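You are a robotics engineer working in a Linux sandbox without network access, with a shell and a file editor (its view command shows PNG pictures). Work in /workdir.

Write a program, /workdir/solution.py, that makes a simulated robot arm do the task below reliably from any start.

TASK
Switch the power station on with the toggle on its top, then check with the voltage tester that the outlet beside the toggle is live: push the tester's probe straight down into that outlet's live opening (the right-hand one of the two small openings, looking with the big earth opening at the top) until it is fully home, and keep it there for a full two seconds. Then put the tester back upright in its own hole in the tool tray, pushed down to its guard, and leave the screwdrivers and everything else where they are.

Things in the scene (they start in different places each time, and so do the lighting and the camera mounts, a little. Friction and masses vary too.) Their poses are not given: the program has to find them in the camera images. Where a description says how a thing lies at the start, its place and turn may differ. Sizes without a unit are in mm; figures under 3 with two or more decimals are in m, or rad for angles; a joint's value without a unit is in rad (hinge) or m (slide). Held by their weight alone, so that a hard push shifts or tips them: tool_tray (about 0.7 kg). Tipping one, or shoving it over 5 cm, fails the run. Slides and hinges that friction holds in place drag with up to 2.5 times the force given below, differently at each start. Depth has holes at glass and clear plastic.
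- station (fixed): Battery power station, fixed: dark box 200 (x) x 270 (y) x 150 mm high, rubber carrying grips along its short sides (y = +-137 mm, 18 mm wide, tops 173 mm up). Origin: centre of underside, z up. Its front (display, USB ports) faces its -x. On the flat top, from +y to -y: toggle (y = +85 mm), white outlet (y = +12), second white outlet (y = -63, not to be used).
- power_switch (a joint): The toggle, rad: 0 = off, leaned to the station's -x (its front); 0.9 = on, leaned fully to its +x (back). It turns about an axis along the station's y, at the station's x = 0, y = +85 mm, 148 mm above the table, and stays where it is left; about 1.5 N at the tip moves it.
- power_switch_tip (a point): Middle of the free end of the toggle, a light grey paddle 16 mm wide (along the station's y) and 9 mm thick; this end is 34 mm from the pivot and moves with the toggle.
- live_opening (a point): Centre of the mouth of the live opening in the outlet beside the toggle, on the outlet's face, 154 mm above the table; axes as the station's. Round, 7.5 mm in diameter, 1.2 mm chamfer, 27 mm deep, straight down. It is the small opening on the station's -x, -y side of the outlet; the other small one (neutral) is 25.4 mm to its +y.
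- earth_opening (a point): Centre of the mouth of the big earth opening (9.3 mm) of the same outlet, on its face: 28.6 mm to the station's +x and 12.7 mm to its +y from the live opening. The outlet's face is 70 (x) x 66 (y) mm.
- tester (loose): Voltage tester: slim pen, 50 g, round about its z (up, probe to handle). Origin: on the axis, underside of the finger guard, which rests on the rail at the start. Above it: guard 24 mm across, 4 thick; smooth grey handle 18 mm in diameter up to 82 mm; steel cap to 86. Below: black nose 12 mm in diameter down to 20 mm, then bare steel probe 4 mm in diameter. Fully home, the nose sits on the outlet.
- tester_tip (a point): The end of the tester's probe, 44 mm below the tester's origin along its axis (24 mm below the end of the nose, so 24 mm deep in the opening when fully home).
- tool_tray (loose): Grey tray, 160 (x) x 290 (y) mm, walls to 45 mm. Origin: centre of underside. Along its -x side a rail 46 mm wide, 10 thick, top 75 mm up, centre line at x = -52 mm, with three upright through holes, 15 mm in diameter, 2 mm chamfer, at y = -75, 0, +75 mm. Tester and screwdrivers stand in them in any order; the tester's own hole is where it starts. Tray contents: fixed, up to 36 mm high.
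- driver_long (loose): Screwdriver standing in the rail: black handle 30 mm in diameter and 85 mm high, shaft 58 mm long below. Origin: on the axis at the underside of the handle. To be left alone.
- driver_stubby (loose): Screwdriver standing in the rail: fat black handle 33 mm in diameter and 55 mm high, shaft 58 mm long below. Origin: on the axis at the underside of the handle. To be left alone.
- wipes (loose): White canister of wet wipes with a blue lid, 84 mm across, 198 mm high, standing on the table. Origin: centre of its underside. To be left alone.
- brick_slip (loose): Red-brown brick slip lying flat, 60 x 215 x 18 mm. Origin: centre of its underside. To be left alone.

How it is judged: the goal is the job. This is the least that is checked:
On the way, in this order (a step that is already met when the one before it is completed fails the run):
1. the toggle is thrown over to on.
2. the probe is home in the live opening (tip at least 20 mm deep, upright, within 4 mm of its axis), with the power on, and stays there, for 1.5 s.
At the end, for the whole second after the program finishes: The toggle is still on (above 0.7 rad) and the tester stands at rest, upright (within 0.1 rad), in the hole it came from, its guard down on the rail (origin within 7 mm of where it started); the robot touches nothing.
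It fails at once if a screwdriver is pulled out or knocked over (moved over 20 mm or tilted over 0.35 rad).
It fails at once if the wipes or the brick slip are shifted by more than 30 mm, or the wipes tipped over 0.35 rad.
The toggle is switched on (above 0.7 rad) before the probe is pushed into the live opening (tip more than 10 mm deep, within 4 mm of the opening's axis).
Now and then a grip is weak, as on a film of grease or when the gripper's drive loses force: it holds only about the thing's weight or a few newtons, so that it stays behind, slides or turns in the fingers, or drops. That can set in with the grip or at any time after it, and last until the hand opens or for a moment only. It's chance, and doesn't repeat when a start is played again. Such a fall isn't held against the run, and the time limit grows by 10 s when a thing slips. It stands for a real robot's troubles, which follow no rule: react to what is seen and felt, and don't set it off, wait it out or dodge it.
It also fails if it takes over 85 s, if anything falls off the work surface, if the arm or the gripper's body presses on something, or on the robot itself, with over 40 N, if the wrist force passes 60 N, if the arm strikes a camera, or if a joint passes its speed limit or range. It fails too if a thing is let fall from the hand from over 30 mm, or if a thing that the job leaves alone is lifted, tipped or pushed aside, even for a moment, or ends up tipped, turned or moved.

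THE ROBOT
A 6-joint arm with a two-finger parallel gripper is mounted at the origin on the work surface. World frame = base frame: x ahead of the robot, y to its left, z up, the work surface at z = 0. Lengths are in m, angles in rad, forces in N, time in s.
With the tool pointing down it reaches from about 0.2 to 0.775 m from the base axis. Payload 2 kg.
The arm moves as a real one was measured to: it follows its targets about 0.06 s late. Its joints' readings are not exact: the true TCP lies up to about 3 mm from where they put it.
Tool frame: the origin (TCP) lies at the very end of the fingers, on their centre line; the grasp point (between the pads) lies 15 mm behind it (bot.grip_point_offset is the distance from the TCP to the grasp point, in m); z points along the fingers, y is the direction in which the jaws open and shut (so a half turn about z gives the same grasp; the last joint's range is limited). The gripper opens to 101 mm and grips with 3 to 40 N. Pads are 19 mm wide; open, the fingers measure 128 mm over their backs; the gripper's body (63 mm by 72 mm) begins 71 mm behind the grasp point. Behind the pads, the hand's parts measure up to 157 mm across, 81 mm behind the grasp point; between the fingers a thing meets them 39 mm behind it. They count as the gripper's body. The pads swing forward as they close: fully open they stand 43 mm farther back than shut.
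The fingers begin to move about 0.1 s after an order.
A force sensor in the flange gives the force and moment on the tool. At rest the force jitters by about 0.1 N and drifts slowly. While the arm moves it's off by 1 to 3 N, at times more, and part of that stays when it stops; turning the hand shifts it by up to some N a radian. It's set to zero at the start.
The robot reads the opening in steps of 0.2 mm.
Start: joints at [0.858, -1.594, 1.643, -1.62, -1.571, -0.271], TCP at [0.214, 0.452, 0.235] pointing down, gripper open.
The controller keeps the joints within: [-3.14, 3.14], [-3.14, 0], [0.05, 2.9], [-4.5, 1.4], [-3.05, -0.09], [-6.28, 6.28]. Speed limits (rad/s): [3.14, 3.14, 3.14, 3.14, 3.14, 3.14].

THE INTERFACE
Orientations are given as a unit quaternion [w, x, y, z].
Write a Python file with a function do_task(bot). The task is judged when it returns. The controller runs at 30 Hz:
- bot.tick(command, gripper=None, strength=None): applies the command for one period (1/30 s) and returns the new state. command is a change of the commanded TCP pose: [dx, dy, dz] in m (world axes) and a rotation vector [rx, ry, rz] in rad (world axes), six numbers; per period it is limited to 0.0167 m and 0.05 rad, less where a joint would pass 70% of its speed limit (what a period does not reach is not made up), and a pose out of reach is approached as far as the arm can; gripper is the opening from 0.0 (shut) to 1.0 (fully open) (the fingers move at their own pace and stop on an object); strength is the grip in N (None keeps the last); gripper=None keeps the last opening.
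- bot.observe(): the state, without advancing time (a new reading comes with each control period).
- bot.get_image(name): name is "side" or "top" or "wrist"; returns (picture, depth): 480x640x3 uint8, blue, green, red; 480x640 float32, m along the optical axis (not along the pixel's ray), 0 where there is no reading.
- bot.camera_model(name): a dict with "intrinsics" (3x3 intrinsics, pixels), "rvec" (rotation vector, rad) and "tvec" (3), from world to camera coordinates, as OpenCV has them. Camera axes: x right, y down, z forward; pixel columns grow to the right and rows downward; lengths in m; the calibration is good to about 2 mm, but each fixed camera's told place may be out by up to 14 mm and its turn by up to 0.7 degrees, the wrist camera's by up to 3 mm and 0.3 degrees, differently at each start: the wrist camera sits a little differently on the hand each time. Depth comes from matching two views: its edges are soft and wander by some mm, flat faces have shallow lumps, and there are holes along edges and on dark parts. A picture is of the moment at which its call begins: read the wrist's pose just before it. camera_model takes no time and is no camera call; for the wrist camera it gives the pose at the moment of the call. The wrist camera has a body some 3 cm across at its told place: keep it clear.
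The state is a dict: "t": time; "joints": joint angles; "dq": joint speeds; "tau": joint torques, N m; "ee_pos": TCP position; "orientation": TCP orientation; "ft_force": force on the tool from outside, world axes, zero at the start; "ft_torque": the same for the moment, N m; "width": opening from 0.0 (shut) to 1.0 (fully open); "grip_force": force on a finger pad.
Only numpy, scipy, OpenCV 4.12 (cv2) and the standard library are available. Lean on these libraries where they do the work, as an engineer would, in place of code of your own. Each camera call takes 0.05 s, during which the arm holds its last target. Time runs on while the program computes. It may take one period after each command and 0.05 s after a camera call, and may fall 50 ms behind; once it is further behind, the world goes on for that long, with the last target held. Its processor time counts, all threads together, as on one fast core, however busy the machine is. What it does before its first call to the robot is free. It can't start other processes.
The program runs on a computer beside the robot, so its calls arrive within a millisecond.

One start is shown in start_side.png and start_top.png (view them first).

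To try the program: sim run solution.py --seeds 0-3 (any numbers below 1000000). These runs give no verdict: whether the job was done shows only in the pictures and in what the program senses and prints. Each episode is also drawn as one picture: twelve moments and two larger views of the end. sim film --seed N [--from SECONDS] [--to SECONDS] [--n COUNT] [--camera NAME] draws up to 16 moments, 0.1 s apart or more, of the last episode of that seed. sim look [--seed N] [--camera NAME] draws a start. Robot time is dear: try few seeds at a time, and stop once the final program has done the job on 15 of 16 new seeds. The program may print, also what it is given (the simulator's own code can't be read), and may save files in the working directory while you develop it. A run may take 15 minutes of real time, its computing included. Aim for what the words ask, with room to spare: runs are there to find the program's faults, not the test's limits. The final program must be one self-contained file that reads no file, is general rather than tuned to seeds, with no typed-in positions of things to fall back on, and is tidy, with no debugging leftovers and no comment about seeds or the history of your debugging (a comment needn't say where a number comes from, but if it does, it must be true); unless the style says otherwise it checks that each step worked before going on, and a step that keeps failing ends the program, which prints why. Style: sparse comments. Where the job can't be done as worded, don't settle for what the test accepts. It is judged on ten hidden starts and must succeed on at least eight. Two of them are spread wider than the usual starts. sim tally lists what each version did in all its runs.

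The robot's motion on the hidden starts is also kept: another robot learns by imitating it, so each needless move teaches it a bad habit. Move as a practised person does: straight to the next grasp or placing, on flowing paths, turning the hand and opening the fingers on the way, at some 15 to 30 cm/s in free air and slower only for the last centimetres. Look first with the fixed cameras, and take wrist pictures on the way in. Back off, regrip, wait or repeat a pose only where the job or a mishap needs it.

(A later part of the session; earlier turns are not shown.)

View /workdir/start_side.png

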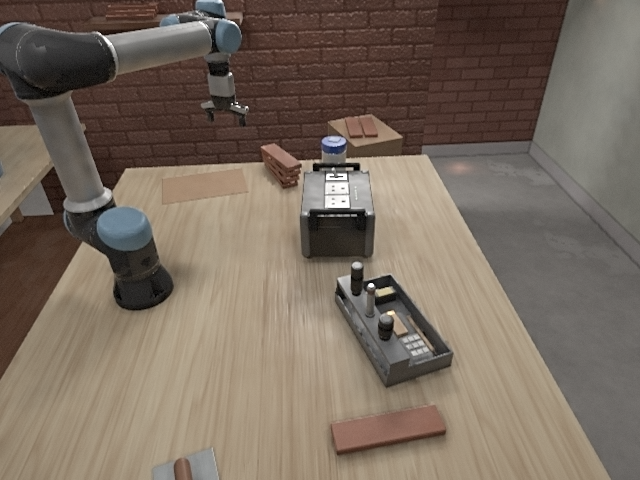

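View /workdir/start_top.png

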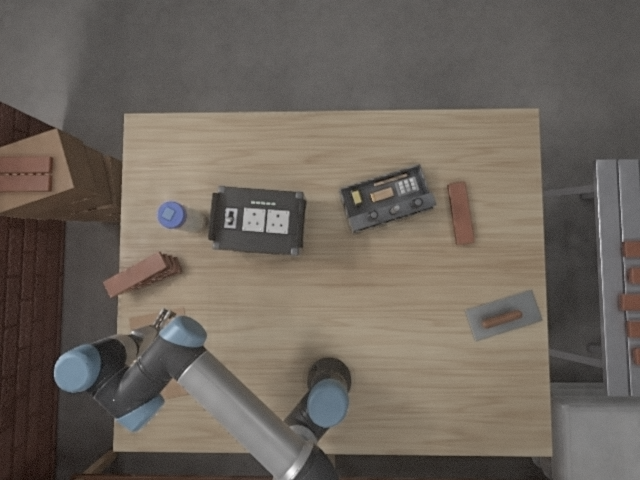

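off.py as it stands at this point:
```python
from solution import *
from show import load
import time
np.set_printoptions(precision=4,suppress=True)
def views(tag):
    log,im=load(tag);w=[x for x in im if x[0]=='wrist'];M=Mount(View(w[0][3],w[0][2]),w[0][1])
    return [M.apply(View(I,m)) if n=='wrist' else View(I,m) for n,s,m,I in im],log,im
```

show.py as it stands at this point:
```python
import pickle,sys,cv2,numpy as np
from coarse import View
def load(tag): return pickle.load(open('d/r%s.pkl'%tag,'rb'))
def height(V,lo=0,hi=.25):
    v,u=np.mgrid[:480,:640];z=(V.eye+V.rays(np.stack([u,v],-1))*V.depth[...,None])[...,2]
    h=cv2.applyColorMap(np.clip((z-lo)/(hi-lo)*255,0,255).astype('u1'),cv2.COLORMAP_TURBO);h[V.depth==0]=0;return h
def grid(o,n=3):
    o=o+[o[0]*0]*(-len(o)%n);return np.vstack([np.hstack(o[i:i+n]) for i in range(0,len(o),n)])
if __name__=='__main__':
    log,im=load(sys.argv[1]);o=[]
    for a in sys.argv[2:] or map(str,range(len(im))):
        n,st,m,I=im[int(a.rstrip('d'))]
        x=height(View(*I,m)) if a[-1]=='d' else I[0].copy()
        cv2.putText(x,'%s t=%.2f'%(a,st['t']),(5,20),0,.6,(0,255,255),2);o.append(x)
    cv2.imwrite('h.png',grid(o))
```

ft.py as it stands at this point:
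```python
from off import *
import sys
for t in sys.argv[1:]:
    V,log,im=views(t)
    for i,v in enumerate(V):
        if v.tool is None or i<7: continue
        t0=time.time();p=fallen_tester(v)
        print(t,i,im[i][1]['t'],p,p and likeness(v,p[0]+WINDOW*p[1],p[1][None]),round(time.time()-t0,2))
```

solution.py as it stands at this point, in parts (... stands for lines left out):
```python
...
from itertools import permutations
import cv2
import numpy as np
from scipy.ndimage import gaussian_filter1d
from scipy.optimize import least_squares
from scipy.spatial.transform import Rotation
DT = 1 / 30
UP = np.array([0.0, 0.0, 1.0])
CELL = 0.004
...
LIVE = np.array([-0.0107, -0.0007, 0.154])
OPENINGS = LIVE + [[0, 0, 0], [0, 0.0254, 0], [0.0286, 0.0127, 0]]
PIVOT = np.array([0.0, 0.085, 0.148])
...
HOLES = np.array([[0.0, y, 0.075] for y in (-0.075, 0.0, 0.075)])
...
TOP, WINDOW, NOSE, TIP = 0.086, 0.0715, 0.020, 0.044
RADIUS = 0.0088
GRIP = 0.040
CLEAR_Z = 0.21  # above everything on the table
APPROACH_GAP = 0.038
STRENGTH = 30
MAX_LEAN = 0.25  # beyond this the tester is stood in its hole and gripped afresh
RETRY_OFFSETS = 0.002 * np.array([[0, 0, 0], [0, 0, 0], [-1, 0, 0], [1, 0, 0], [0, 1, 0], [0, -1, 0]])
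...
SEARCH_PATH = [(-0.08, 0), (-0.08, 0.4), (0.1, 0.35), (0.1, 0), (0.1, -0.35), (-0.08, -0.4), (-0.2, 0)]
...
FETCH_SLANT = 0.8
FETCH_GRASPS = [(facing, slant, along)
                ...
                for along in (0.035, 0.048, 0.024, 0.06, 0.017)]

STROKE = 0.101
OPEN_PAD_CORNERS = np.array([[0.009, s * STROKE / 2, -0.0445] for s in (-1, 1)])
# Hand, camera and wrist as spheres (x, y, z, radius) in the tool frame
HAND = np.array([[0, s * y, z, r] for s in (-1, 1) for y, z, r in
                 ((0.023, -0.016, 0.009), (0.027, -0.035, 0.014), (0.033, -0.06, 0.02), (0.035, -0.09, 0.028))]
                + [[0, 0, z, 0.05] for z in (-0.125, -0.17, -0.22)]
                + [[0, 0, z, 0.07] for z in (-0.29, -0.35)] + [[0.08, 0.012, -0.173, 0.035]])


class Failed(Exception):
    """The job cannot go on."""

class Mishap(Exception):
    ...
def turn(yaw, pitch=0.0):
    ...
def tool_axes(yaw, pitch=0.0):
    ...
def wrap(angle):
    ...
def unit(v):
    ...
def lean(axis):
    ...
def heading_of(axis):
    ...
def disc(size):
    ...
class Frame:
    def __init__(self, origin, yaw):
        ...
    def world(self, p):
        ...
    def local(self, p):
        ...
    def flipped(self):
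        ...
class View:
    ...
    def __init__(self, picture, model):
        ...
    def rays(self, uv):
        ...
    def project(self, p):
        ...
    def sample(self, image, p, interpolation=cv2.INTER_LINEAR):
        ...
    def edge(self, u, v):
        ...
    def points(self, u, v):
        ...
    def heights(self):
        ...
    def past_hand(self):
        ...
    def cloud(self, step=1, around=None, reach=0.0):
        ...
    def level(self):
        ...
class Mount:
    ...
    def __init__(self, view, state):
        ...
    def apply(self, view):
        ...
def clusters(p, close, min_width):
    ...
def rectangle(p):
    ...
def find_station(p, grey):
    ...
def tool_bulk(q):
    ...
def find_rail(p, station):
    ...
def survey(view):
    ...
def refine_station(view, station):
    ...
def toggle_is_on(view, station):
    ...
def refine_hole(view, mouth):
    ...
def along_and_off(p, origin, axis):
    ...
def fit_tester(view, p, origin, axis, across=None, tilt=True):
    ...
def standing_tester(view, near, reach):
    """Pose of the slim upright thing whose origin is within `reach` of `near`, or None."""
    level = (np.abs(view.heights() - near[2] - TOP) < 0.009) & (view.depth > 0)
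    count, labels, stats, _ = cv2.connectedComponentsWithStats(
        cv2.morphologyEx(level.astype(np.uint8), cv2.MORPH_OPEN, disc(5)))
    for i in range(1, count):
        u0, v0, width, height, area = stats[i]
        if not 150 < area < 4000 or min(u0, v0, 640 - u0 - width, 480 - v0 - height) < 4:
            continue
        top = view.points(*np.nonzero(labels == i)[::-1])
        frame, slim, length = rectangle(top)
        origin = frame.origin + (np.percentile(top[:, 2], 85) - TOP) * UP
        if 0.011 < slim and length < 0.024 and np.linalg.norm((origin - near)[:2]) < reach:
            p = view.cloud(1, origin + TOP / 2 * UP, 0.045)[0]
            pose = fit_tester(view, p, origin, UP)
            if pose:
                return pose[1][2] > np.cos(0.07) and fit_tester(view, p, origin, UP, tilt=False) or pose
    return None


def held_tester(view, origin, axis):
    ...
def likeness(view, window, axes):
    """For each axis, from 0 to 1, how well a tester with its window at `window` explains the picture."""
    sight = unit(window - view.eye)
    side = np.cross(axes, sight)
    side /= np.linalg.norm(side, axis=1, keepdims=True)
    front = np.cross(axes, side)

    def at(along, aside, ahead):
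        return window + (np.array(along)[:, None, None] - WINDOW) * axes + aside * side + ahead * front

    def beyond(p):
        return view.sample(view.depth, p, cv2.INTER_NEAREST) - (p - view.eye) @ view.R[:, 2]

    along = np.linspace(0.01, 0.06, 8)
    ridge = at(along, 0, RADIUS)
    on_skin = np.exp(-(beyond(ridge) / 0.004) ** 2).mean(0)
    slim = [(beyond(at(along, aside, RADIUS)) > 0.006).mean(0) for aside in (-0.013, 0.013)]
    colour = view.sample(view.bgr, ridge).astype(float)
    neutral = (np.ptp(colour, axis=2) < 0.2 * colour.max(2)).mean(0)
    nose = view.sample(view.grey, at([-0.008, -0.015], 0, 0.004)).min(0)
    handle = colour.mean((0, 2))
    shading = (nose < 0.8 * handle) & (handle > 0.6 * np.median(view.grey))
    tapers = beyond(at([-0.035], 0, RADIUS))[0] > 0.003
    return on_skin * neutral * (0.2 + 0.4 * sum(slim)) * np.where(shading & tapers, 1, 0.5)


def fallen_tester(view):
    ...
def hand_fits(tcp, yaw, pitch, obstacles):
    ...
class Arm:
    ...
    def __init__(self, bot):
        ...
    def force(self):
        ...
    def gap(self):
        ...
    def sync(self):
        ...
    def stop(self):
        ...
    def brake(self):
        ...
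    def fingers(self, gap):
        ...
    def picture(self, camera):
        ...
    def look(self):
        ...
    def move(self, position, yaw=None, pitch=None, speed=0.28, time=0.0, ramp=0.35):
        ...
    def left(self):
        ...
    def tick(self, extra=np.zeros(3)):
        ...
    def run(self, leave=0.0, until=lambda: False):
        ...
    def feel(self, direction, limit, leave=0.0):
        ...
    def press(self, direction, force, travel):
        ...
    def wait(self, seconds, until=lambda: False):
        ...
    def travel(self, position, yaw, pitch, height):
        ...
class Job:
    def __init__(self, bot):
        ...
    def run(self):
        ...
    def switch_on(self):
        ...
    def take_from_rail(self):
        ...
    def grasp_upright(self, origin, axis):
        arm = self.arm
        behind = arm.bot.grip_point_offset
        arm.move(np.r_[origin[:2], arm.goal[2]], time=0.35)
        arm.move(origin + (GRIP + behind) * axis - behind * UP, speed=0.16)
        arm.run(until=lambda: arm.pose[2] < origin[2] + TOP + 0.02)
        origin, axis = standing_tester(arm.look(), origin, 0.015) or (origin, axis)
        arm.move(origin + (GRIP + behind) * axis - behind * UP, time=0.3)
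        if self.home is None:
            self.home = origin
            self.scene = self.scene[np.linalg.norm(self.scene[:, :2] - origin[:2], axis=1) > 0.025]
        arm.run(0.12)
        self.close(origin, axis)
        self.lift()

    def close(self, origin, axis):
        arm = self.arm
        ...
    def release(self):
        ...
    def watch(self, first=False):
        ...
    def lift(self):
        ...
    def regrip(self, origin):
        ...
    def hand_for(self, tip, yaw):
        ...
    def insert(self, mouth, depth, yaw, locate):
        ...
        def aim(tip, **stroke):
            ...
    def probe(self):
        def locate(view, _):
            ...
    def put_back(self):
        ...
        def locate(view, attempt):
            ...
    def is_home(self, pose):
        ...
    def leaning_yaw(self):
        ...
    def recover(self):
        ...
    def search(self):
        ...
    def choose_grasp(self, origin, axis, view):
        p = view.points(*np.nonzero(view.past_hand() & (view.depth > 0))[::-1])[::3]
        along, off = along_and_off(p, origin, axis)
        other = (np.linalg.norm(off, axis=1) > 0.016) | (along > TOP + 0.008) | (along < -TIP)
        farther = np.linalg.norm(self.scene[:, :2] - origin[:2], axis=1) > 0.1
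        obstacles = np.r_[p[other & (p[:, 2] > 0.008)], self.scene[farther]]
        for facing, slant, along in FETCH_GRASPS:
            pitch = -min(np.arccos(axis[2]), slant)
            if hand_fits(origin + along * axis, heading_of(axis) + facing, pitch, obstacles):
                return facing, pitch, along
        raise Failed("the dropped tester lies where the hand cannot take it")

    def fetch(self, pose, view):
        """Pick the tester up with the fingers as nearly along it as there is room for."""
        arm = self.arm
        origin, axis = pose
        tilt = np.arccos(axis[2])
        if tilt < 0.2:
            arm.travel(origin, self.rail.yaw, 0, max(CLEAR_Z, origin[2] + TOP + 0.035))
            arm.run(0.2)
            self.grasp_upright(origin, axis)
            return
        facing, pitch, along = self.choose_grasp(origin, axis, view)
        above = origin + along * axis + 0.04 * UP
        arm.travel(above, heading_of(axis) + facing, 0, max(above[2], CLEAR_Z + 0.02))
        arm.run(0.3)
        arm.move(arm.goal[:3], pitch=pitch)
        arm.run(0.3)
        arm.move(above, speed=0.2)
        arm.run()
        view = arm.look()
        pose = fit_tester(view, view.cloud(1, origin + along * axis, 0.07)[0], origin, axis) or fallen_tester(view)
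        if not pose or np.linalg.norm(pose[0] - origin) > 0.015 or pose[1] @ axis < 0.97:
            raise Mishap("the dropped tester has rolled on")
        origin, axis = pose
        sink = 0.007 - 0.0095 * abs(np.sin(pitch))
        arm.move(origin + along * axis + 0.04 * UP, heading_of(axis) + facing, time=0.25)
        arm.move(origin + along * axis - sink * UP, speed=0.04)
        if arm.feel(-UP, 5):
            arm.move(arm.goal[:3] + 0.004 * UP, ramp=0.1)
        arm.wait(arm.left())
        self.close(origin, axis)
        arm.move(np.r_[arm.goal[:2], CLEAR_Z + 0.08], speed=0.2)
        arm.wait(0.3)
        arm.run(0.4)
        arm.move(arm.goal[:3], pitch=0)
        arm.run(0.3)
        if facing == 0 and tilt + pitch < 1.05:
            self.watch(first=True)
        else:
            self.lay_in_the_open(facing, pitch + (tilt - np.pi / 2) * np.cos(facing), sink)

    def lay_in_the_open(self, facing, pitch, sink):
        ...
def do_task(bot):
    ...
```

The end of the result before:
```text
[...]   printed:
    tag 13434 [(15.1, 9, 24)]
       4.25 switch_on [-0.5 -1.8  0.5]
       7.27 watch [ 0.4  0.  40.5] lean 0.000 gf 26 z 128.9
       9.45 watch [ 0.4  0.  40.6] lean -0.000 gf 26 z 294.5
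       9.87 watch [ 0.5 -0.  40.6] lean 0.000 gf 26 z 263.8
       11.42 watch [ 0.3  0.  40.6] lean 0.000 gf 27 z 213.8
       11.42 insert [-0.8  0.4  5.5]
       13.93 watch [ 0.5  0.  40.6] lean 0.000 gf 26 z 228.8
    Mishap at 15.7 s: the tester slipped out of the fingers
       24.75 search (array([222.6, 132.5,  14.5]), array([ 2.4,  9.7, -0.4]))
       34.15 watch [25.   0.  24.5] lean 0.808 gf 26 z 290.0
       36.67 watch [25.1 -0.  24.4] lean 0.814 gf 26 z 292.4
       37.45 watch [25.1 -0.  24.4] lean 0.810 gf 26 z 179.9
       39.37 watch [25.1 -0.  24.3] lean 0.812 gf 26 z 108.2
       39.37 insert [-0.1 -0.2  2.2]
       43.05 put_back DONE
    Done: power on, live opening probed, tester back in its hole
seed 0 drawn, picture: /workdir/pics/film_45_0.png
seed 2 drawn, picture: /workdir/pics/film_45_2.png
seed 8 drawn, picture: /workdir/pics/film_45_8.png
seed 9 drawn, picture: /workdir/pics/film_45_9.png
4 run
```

```bash
cd /workdir; python3 - <<'E'
from off import *
from show import grid
V,log,im=views('17352');cv2.imwrite('h.png',grid([v.bgr for v in V[7:]]+[cv2.resize(cv2.imread('pics/film_45_0.png')[675:,600:],(640,480))]))
E
```

View /workdir/h.png

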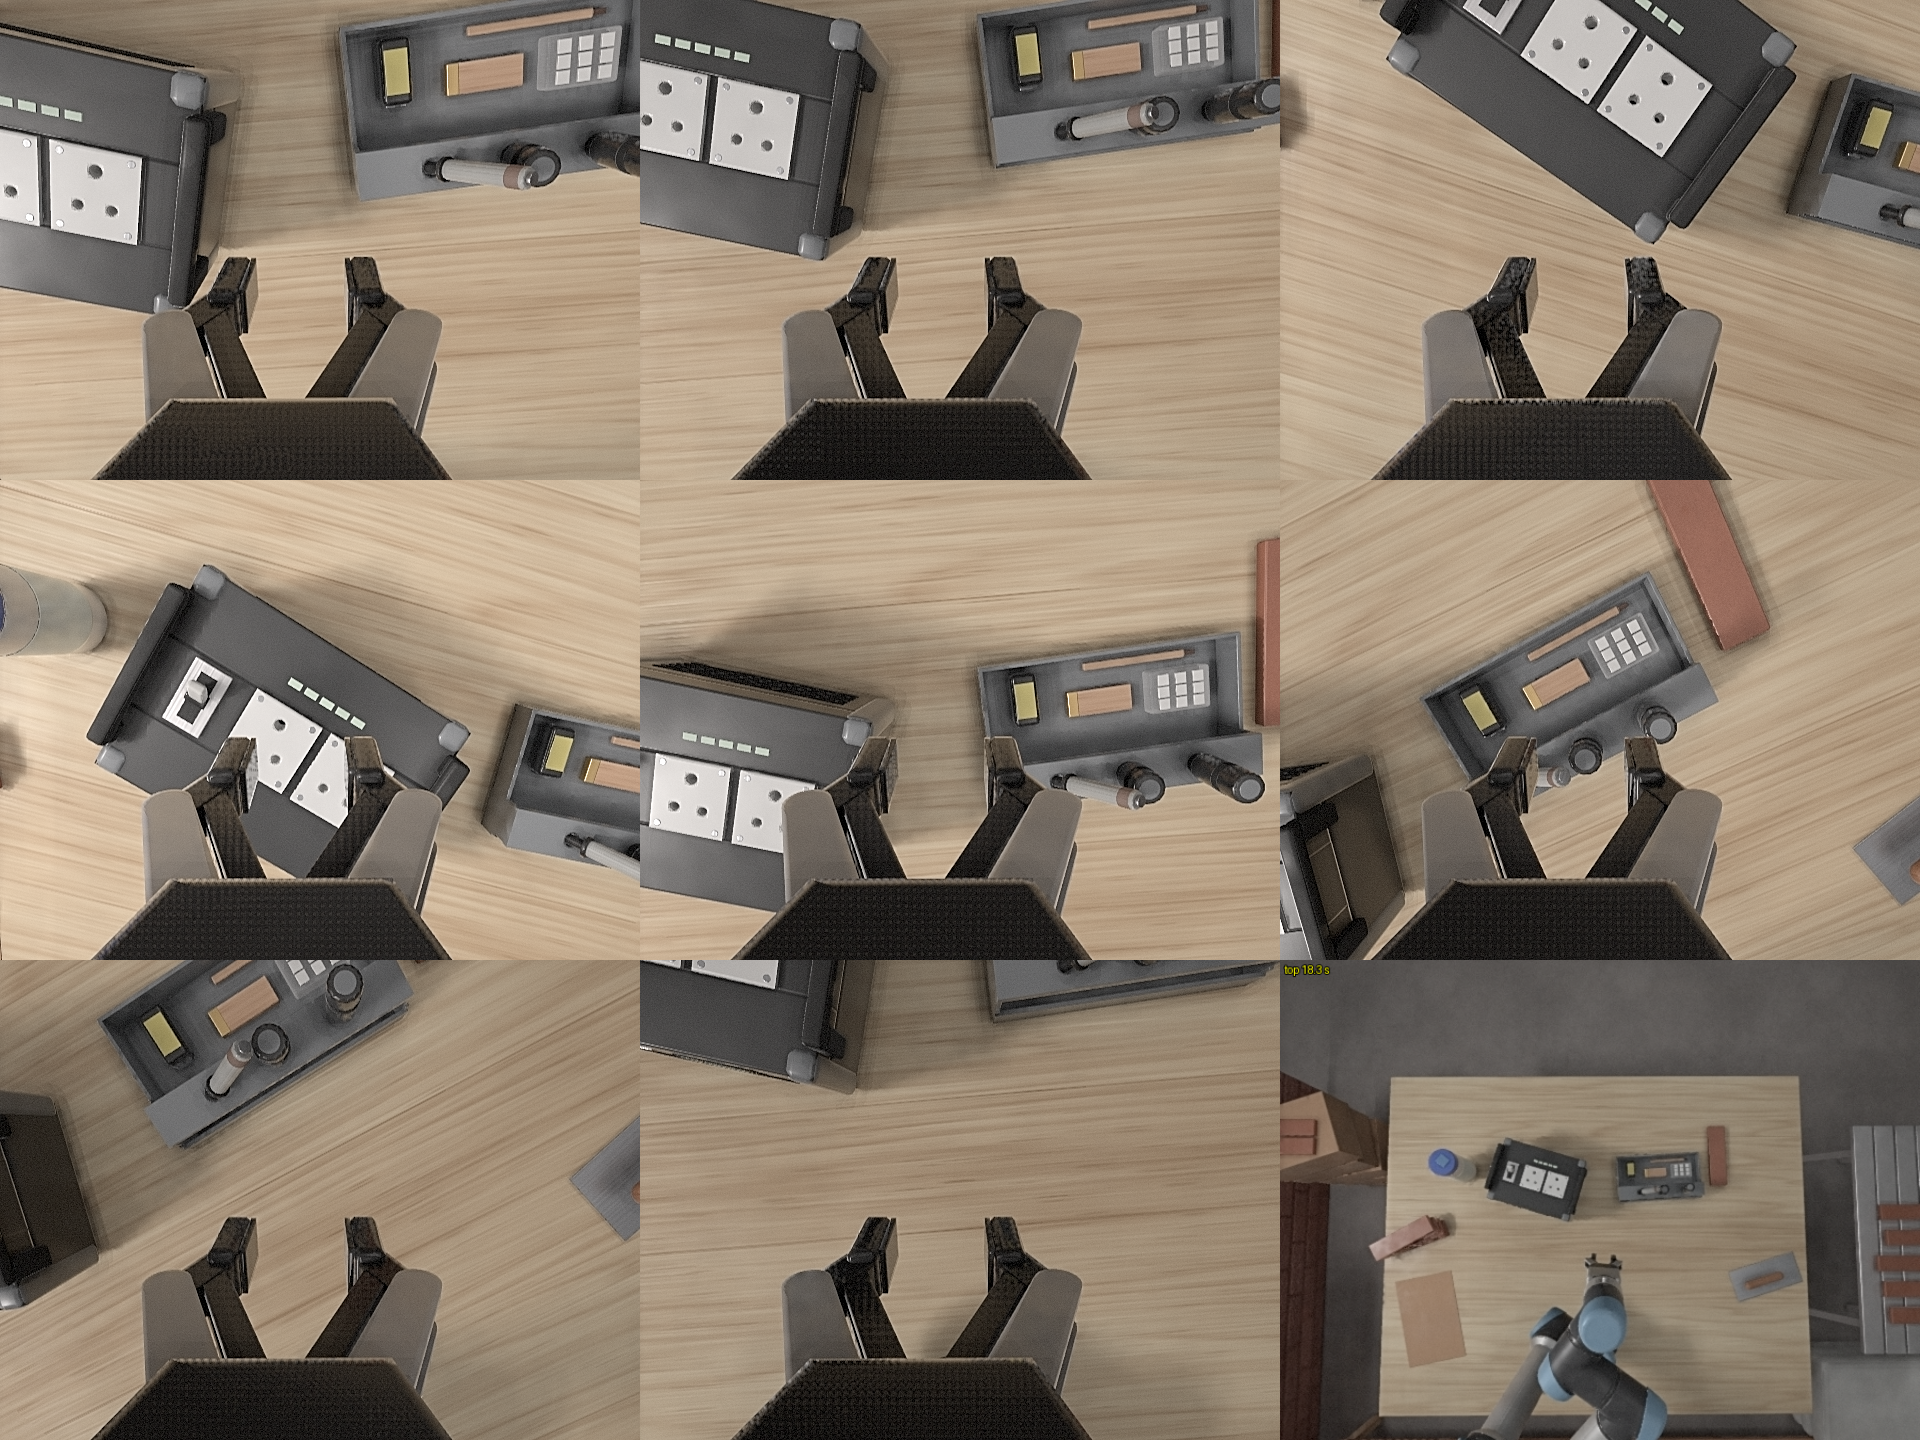

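```bash
cd /workdir; python3 - <<'E'
s=open('solution.py').read()
def rep(a,b):
    global s
    assert s.count(a)==1,(s.count(a),a); s=s.replace(a,b)
rep("tapers = beyond(at([-0.035], 0, RADIUS))[0] > 0.003","tapers = np.abs(beyond(at([-0.035], 0, RADIUS))[0]) > 0.003")
rep('''            pitch = -min(np.arccos(axis[2]), slant)
            if hand_fits(origin + along * axis, heading_of(axis) + facing, pitch, obstacles):''','''            yaw, pitch = heading_of(axis) + facing, -min(np.arccos(axis[2]), slant)
            cap_depth = (along - TOP) * axis @ tool_axes(yaw, pitch)[:, 2]
            if cap_depth <= TOP - GRIP and hand_fits(origin + along * axis, yaw, pitch, obstacles):''')
rep("+ [[0, 0, z, 0.05] for z in","+ [[0, 0, -0.075, 0.021]] + [[0, 0, z, 0.05] for z in")
rep('''        self.close(origin, axis)
        arm.move(np.r_[arm.goal[:2], CLEAR_Z + 0.08], speed=0.2)''','''        self.close(origin, axis)
        if tilt < 1.1:  # its probe may be in a hole
            arm.move(arm.goal[:3] + 0.04 * axis, speed=0.07, ramp=0.2)
            arm.wait(arm.left() - 0.15)
        arm.move(np.r_[arm.goal[:2], CLEAR_Z + 0.08], speed=0.2)''')
rep('''            if pose:
                return pose[1][2] > np.cos(0.07) and fit_tester(view, p, origin, UP, tilt=False) or pose
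''','''            if pose and pose[1][2] > np.cos(0.07):
                pose = fit_tester(view, p, origin, UP, tilt=False)
            if pose:
                return pose
''')
open('solution.py','w').write(s)
E
python3 ft.py 17352 A B C | grep -v None | cut -c1-130
echo "{'17352':[(7.3,9,24)],'82510':[(17.2,9,24)],'55697':[(10.1,9,24)]}" > faults.txt
cat solution.py rec.py > dev.py; sim run dev.py --seeds 0,1,3
```

```text
17352 7 9.3833 (array([ 0.5194, -0.1561,  0.0831]), array([-0.0185, -0.5675,  0.8232])) [0.9271] 0.16
17352 8 10.2417 (array([ 0.5167, -0.1561,  0.0839]), array([ 0.066 , -0.5516,  0.8315])) [0.894] 0.14
17352 11 13.5833 (array([ 0.5155, -0.1582,  0.0833]), array([ 0.0839, -0.5496,  0.8312])) [0.6668] 0.06
17352 13 15.8167 (array([ 0.5144, -0.156 ,  0.0846]), array([ 0.0748, -0.5499,  0.8319])) [0.8417] 0.08
A 7 9.4833 (array([0.5701, 0.0837, 0.1774]), array([-0.0577,  0.9831, -0.1735])) [0.9926] 0.15
A 8 10.2333 (array([0.5706, 0.0845, 0.1775]), array([-0.0731,  0.9815, -0.1767])) [0.9758] 0.19
A 9 11.25 (array([0.5693, 0.0814, 0.1783]), array([-0.0511,  0.9831, -0.1757])) [0.7807] 0.11
A 11 13.1833 (array([0.5689, 0.0834, 0.1783]), array([-0.0776,  0.9821, -0.1714])) [0.9789] 0.13
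B 11 13.9167 (array([ 0.4418, -0.3368,  0.1629]), array([ 0.9889, -0.1483, -0.0084])) [0.9887] 0.31
B 12 16.1667 (array([0.4646, 0.0274, 0.0102]), array([-0.163 ,  0.984 , -0.0717])) [0.9774] 0.05
B 13 16.9167 (array([0.4648, 0.0276, 0.0095]), array([-0.161 ,  0.9854, -0.0553])) [0.9916] 0.05
B 14 17.8 (array([0.4668, 0.0257, 0.0088]), array([-0.1876,  0.9811, -0.0479])) [0.9318] 0.1
B 16 20.2333 (array([0.4652, 0.0255, 0.009 ]), array([-0.1434,  0.9889, -0.0385])) [0.947] 0.11
B 17 21.4833 (array([0.4692, 0.0249, 0.0087]), array([-0.199 ,  0.9797, -0.0227])) [0.9152] 0.07
B 18 22.4333 (array([0.4699, 0.0219, 0.0079]), array([-0.2462,  0.969 , -0.019 ])) [0.9435] 0.15
C 9 10.0833 (array([ 0.513 , -0.1949,  0.164 ]), array([-0.1031, -0.9943, -0.0287])) [0.9729] 0.34
C 10 10.8333 (array([ 0.5129, -0.1964,  0.164 ]), array([-0.0998, -0.9945, -0.0311])) [0.9557] 0.33
C 11 11.45 (array([ 0.5123, -0.1945,  0.1644]), array([-0.1059, -0.9937, -0.0355])) [0.9407] 0.31
C 17 19.4667 (array([ 0.5098, -0.1919,  0.1638]), array([-0.0895, -0.9951, -0.0431])) [0.971] 0.26
seed 0: ran (29.06 s, 0.09 s of it while the program computed)
  peaks (forces smoothed over 0.04 s; joint_speed as a share of its limit): {'wrist_N': 12.21, 'joint_speed': 0.53}
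  printed:
    tag 17352 [(7.3, 9, 24)]
       3.58 switch_on [ 1.  -1.6  1.3]
       6.80 watch [ 0.2 -0.  40. ] lean -0.000 gf 26 z 128.4
    Mishap at 7.8 s: the tester slipped out of the fingers
       9.38 search (array([ 519.4, -156.1,   83.1]), array([-0.2, -5.7,  8.2]))
       17.01 watch [ 0.1  0.  46.9] lean -0.024 gf 27 z 290.0
       18.73 watch [ 0.1  0.  47. ] lean -0.024 gf 27 z 300.9
       19.14 watch [ 0.2 -0.  46.9] lean -0.024 gf 27 z 268.5
       20.56 watch [-0.  -0.  46.9] lean -0.024 gf 27 z 218.8
       20.56 insert [ 0.6 -2.4  5.3]
       23.07 watch [-0.   0.  46.8] lean -0.024 gf 27 z 233.8
       24.52 watch [ 0.1  0.  46.9] lean -0.024 gf 27 z 300.8
       25.34 watch [-0.1  0.  46.9] lean -0.024 gf 27 z 189.3
       26.89 watch [-0.1 -0.  46.9] lean -0.024 gf 27 z 120.1
       26.89 insert [-0.3  0.7  5.4]
       27.71 put_back DONE
    Done: power on, live opening probed, tester back in its hole
seed 1: ran (20.63 s)
  peaks (forces smoothed over 0.04 s; joint_speed as a share of its limit): {'wrist_N': 11.77, 'joint_speed': 0.29}
  printed:
    tag 82510 [(17.2, 9, 24)]
       4.25 switch_on [0.7 1.4 0.4]
       7.67 watch [-0.3 -0.  40. ] lean -0.000 gf 26 z 127.1
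       10.25 watch [-0.3  0.  40.1] lean 0.000 gf 26 z 294.0
       10.67 watch [-0.1  0.  39.9] lean 0.000 gf 26 z 261.5
       12.08 watch [-0.4  0.  39.9] lean 0.000 gf 27 z 212.3
       12.08 insert [-0.5 -0.   5.8]
       14.60 watch [-0.2 -0.  40. ] lean 0.000 gf 26 z 227.3
       16.82 watch [-0.3  0.  40.1] lean 0.000 gf 26 z 294.0
       17.63 watch [-0.3  0.  40.1] lean 0.000 gf 0 z 182.6
    Mishap at 17.8 s: the tester slipped out of the fingers
       19.28 search (array([517.5, 344. ,  73.7]), array([ 0.,  0., 10.]))
    Done: power on, live opening probed, tester back in its hole
seed 3: ran (21.33 s)
  peaks (forces smoothed over 0.04 s; joint_speed as a share of its limit): {'wrist_N': 20.62, 'joint_speed': 0.29}
  printed:
    tag 55697 [(10.1, 9, 24)]
       4.32 switch_on [-0.7 -0.7  1.2]
       7.55 watch [-0.5 -0.  40.1] lean -0.000 gf 26 z 129.1
       9.77 watch [-0.4 -0.  40. ] lean -0.000 gf 26 z 294.1
       10.18 watch [-0.4  0.  40.1] lean -0.000 gf 26 z 261.8
       11.13 watch [-0.8  0.  70. ] lean -0.000 gf 25 z 242.1
       11.13 insert [0.3 0.3 6.3]
    The tester has slipped: gripping afresh
       14.78 watch [-0.4 -0.  40.3] lean -0.000 gf 26 z 227.9
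       16.63 watch [-0.4 -0.  40.3] lean -0.000 gf 26 z 294.3
       17.45 watch [-0.5 -0.  40.2] lean -0.000 gf 26 z 183.4
       19.17 watch [-0.3 -0.  40.2] lean -0.000 gf 27 z 114.1
       19.17 insert [-1.2 -0.8  5.4]
       19.98 put_back DONE
    Done: power on, live opening probed, tester back in its hole
seed 0 drawn, picture: /workdir/pics/film_48_0.png
seed 1 drawn, picture: /workdir/pics/film_48_1.png
seed 3 drawn, picture: /workdir/pics/film_48_3.png
3 run
```

```bash
cd /workdir; sim run solution.py --seeds 100-115
```

```text
seed 100: ran (20.38 s)
  peaks (forces smoothed over 0.04 s; joint_speed as a share of its limit): {'wrist_N': 12.25, 'joint_speed': 0.27}
  printed:
    Done: power on, live opening probed, tester back in its hole
seed 101: ran (20.38 s)
  peaks (forces smoothed over 0.04 s; joint_speed as a share of its limit): {'wrist_N': 11.58, 'joint_speed': 0.24}
  printed:
    Done: power on, live opening probed, tester back in its hole
seed 102: ran (19.68 s)
  peaks (forces smoothed over 0.04 s; joint_speed as a share of its limit): {'wrist_N': 11.33, 'joint_speed': 0.26}
  printed:
    Done: power on, live opening probed, tester back in its hole
seed 103: ran (19.5 s)
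  peaks (forces smoothed over 0.04 s; joint_speed as a share of its limit): {'wrist_N': 11.35, 'joint_speed': 0.37}
  printed:
    Done: power on, live opening probed, tester back in its hole
seed 104: ran (20.35 s)
  peaks (forces smoothed over 0.04 s; joint_speed as a share of its limit): {'wrist_N': 11.15, 'joint_speed': 0.25}
  printed:
    Done: power on, live opening probed, tester back in its hole
seed 105: ran (20.32 s)
  peaks (forces smoothed over 0.04 s; joint_speed as a share of its limit): {'wrist_N': 12.0, 'joint_speed': 0.23}
  printed:
    Done: power on, live opening probed, tester back in its hole
seed 106: ran (21.18 s)
  peaks (forces smoothed over 0.04 s; joint_speed as a share of its limit): {'wrist_N': 13.05, 'joint_speed': 0.23}
  printed:
    Done: power on, live opening probed, tester back in its hole
seed 107: ran (20.63 s)
  peaks (forces smoothed over 0.04 s; joint_speed as a share of its limit): {'wrist_N': 12.82, 'joint_speed': 0.26}
  printed:
    Done: power on, live opening probed, tester back in its hole
seed 108: ran (21.77 s)
  peaks (forces smoothed over 0.04 s; joint_speed as a share of its limit): {'wrist_N': 12.11, 'joint_speed': 0.26}
  printed:
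    Done: power on, live opening probed, tester back in its hole
seed 109: ran (18.38 s)
  peaks (forces smoothed over 0.04 s; joint_speed as a share of its limit): {'wrist_N': 12.45, 'joint_speed': 0.23}
  printed:
    Done: power on, live opening probed, tester back in its hole
seed 110: ran (18.48 s)
  peaks (forces smoothed over 0.04 s; joint_speed as a share of its limit): {'wrist_N': 11.72, 'joint_speed': 0.24}
  printed:
    Done: power on, live opening probed, tester back in its hole
seed 111: ran (19.38 s)
  peaks (forces smoothed over 0.04 s; joint_speed as a share of its limit): {'wrist_N': 11.61, 'joint_speed': 0.22}
  printed:
    Done: power on, live opening probed, tester back in its hole
seed 112: ran (20.52 s)
  peaks (forces smoothed over 0.04 s; joint_speed as a share of its limit): {'wrist_N': 9.48, 'joint_speed': 0.26}
  printed:
    Done: power on, live opening probed, tester back in its hole
seed 113: ran (19.22 s)
  peaks (forces smoothed over 0.04 s; joint_speed as a share of its limit): {'wrist_N': 12.23, 'joint_speed': 0.23}
  printed:
    Done: power on, live opening probed, tester back in its hole
seed 114: ran (20.97 s)
  peaks (forces smoothed over 0.04 s; joint_speed as a share of its limit): {'wrist_N': 12.68, 'joint_speed': 0.29}
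  printed:
    Done: power on, live opening probed, tester back in its hole
seed 115: ran (20.62 s)
  peaks (forces smoothed over 0.04 s; joint_speed as a share of its limit): {'wrist_N': 12.01, 'joint_speed': 0.26}
  printed:
    Done: power on, live opening probed, tester back in its hole
seed 100 drawn, picture: /workdir/pics/film_64_100.png
seed 101 drawn, picture: /workdir/pics/film_64_101.png
seed 102 drawn, picture: /workdir/pics/film_64_102.png
seed 103 drawn, picture: /workdir/pics/film_64_103.png
seed 104 drawn, picture: /workdir/pics/film_64_104.png
seed 105 drawn, picture: /workdir/pics/film_64_105.png
seed 106 drawn, picture: /workdir/pics/film_64_106.png
seed 107 drawn, picture: /workdir/pics/film_64_107.png
seed 108 drawn, picture: /workdir/pics/film_64_108.png
seed 109 drawn, picture: /workdir/pics/film_64_109.png
seed 110 drawn, picture: /workdir/pics/film_64_110.png
seed 111 drawn, picture: /workdir/pics/film_64_111.png
seed 112 drawn, picture: /workdir/pics/film_64_112.png
seed 113 drawn, picture: /workdir/pics/film_64_113.png
seed 114 drawn, picture: /workdir/pics/film_64_114.png
seed 115 drawn, picture: /workdir/pics/film_64_115.png
16 run
```

```bash
cd /workdir; python3 - <<'E'
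import cv2,numpy as np
o=[]
for s in range(100,116):
    I=cv2.imread(f'pics/film_64_{s}.png');a=I[675:,:600][40:330,100:500];b=cv2.resize(I[675:,600:][110:290,110:460],(564,290),interpolation=cv2.INTER_CUBIC)
    x=np.hstack([a,b]);cv2.putText(x,str(s),(5,22),0,.8,(0,255,255),2);o.append(x)
cv2.imwrite('h.png',np.vstack([np.hstack(o[i:i+2]) for i in range(0,16,2)]))
E
sim film --seed 112 --from 3 --to 15 --n 12 --camera wrist; sim tally | tail -8
```

View /workdir/h.png

```text
picture: /workdir/pics/part_2_112.png
version 5, dev.py: 9 runs, on seeds 1,4-11; peak wrist force 13 N, highest fall 0 mm, largest shift of a thing to be left alone 1 mm
version 6, dev.py: 4 runs, on seeds 4-7; peak wrist force 13 N, highest fall 174 mm, largest shift of a thing to be left alone 435 mm
version 7, dev.py: 3 runs, on seeds 4-5,7; peak wrist force 13 N, highest fall 174 mm, largest shift of a thing to be left alone 291 mm
version 8, dev.py: 6 runs, on seeds 4-5,8-11; peak wrist force 16 N, highest fall 160 mm, largest shift of a thing to be left alone 411 mm
version 9, dev.py: 3 runs, on seeds 4,8,11; peak wrist force 29 N, highest fall 160 mm, largest shift of a thing to be left alone 1 mm
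version 10, dev.py: 4 runs, on seeds 0,2,8-9; peak wrist force 26 N, highest fall 160 mm, largest shift of a thing to be left alone 56 mm
version 11, dev.py: 3 runs, on seeds 0-1,3; peak wrist force 21 N, highest fall 99 mm, largest shift of a thing to be left alone 1 mm
version 12, solution.py as it stands: 16 runs, on seeds 100-115; peak wrist force 13 N, highest fall 0 mm, largest shift of a thing to be left alone 1 mm
```

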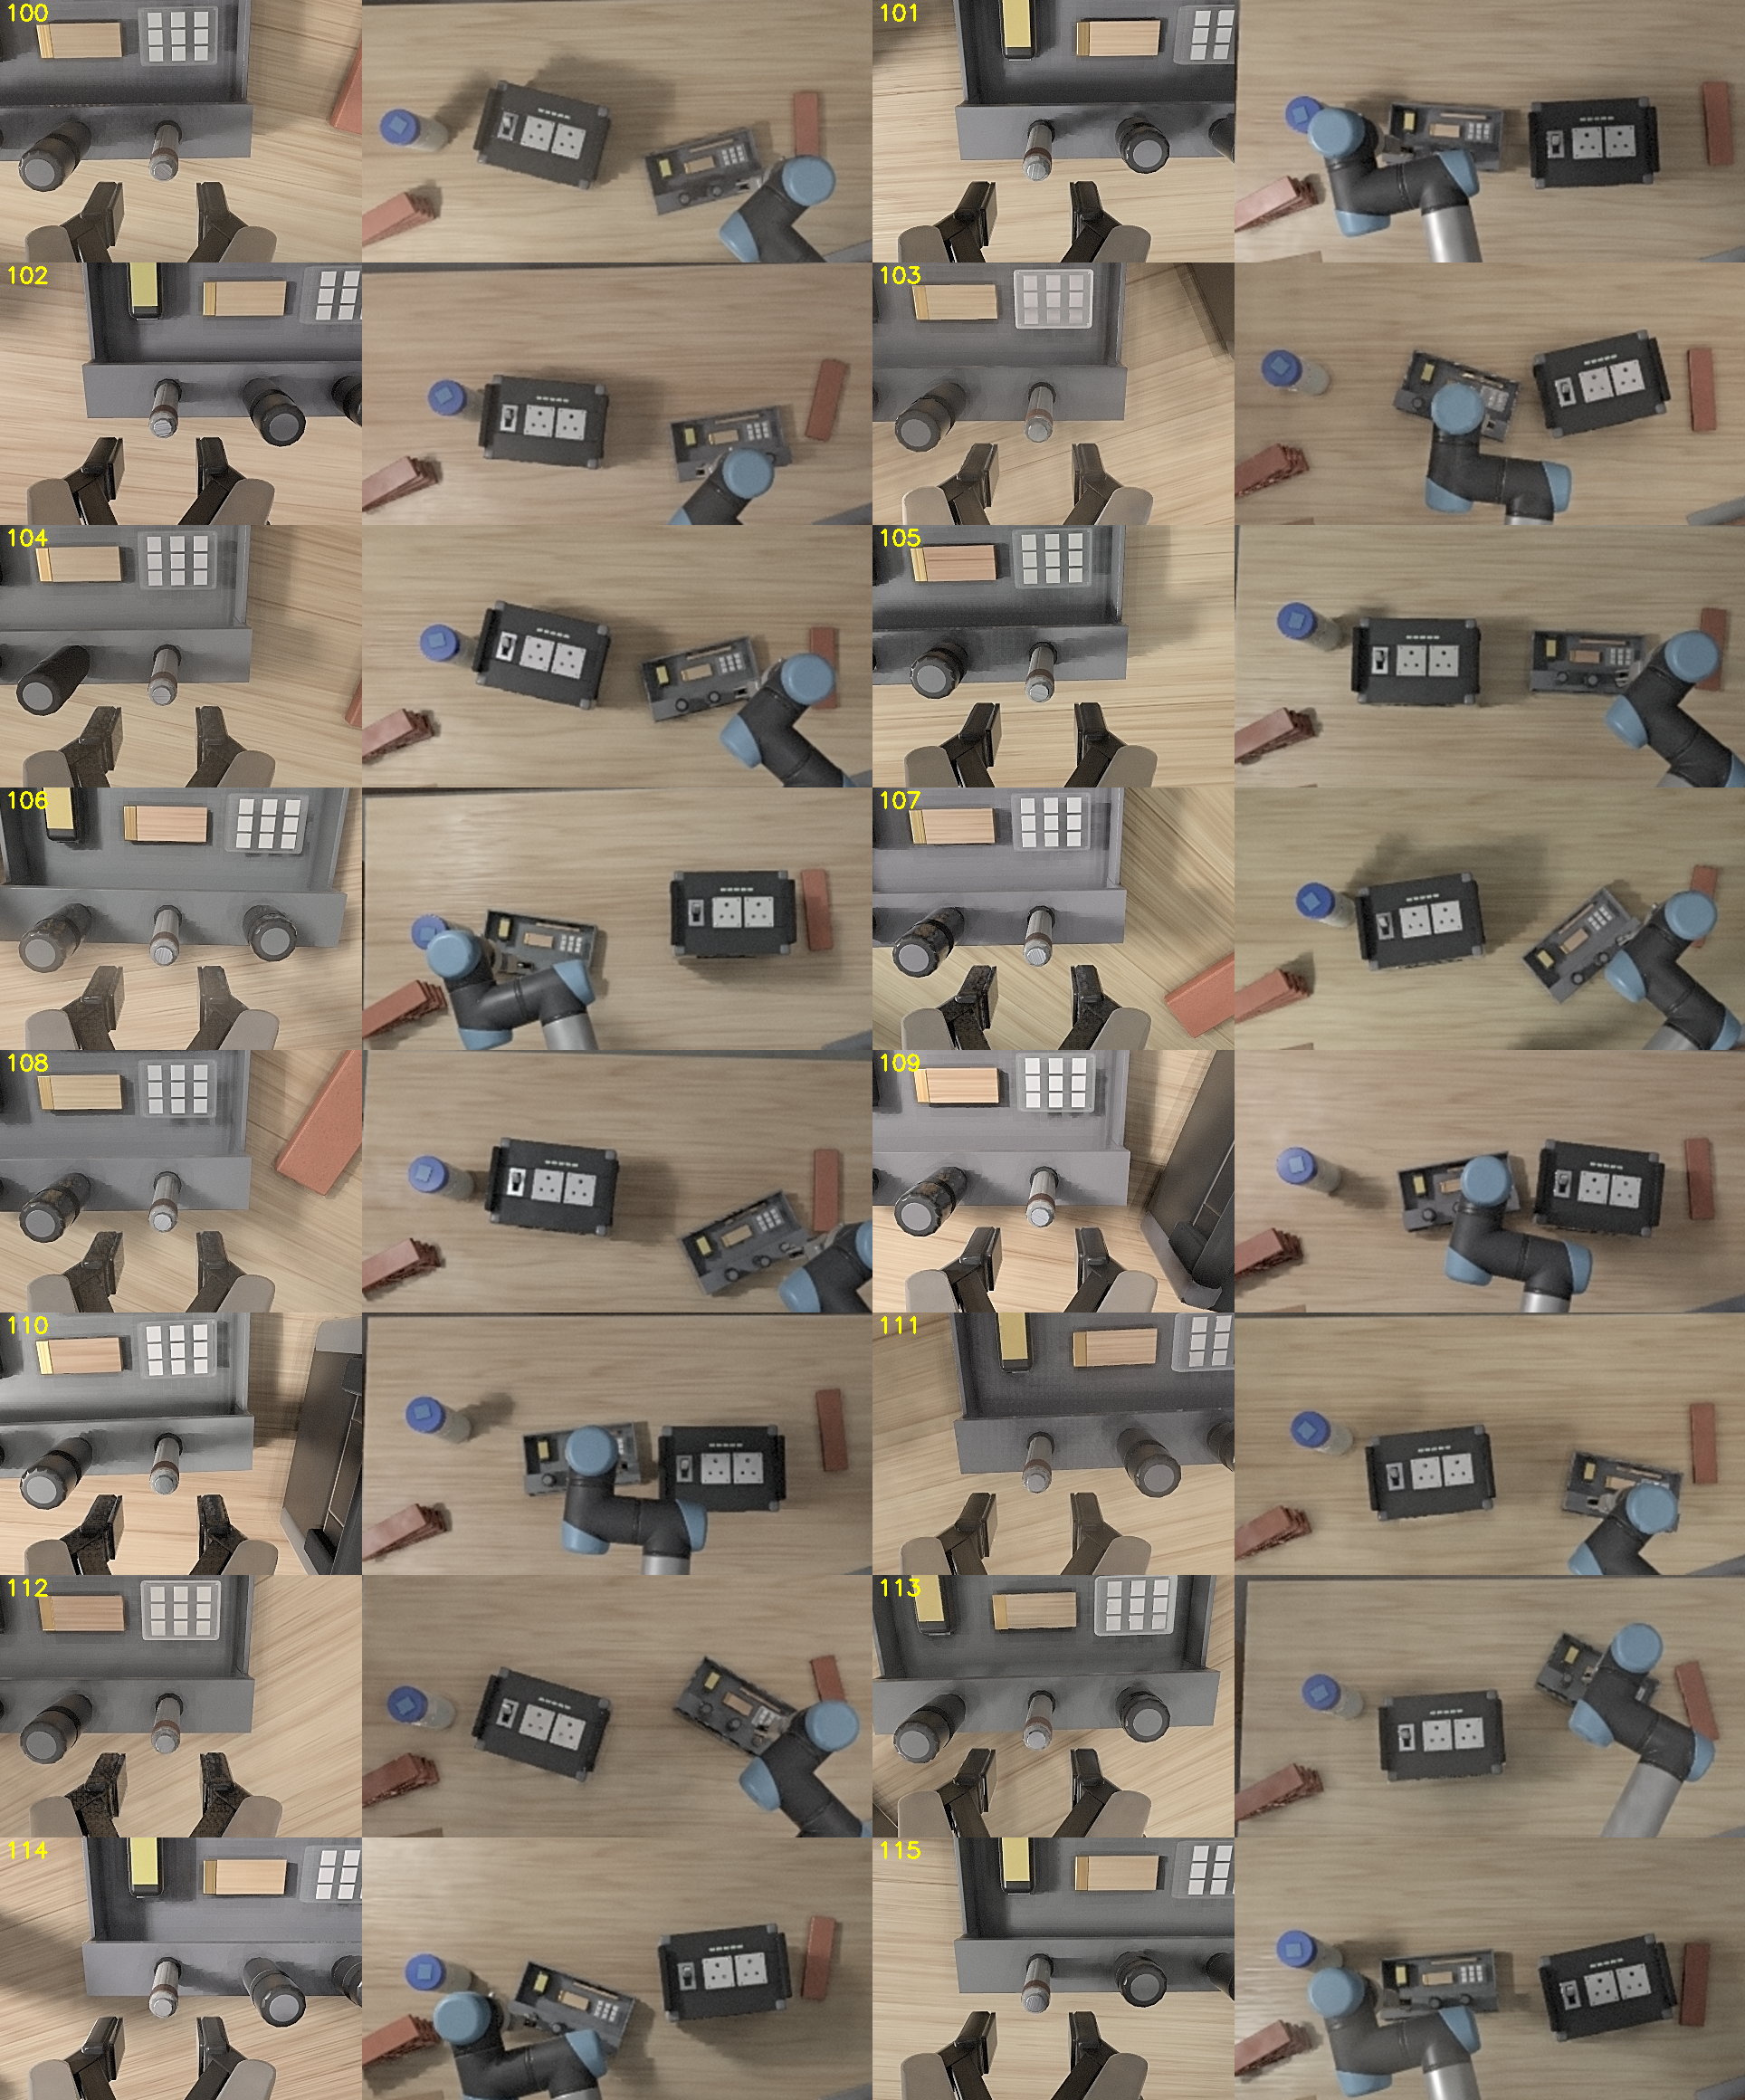

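View /workdir/pics/part_2_112.png

```bash
cd /workdir; sim tally | head -5; grep -n "seed\|open(\|pickle" solution.py; rm -rf d keep dev.py faults.txt __pycache__ base.py coarse.py ex.py cap.py m_*.png rec.py off.py show.py ft.py hf.py tips.py plot.py v.py h.png; ls
```

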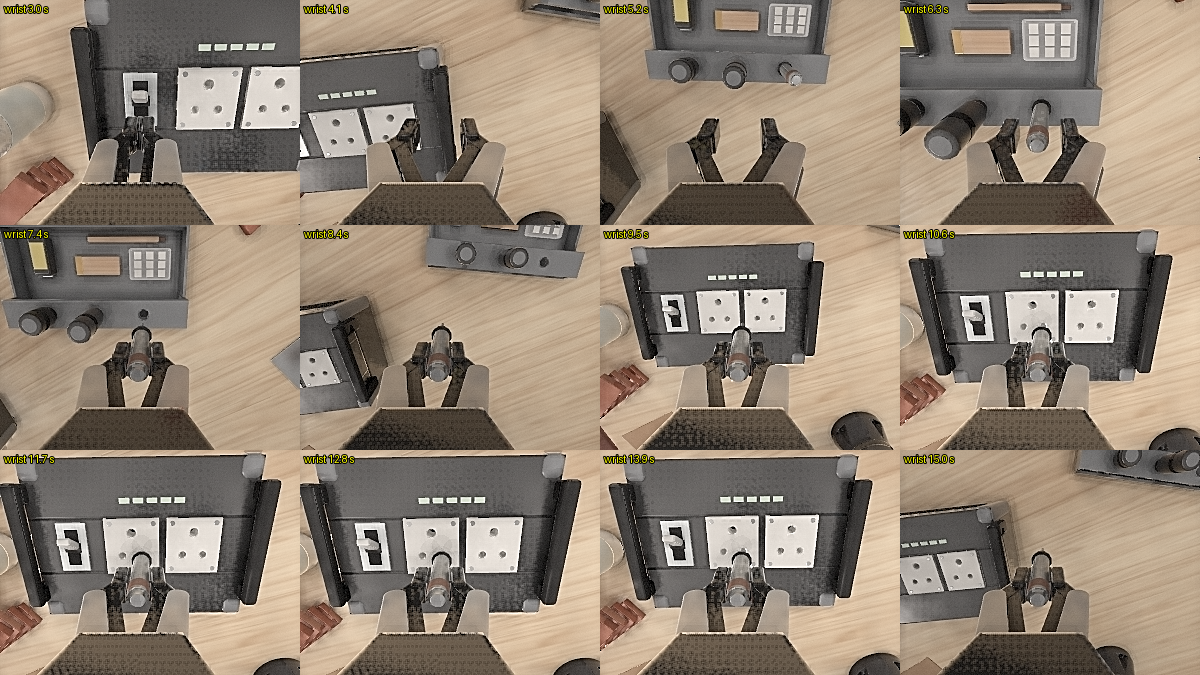

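```text
version 1, cap.py: 8 runs, on seeds 0-7; peak wrist force 0 N, highest fall 0 mm, largest shift of a thing to be left alone 0 mm
version 2, dev.py: 3 runs, on seeds 0-2; peak wrist force 5 N, highest fall 0 mm, largest shift of a thing to be left alone 0 mm
version 3, dev.py: 1 runs, on seeds 0; peak wrist force 56 N, highest fall 80 mm, largest shift of a thing to be left alone 380 mm
version 4, dev.py: 4 runs, on seeds 0-3; peak wrist force 23 N, highest fall 0 mm, largest shift of a thing to be left alone 53 mm
version 5, dev.py: 9 runs, on seeds 1,4-11; peak wrist force 13 N, highest fall 0 mm, largest shift of a thing to be left alone 1 mm
919:            self.lay_in_the_open(facing, pitch + (tilt - np.pi / 2) * np.cos(facing), sink)
921:    def lay_in_the_open(self, facing, pitch, sink):
pics
solution.py
start_side.png
start_top.png
```

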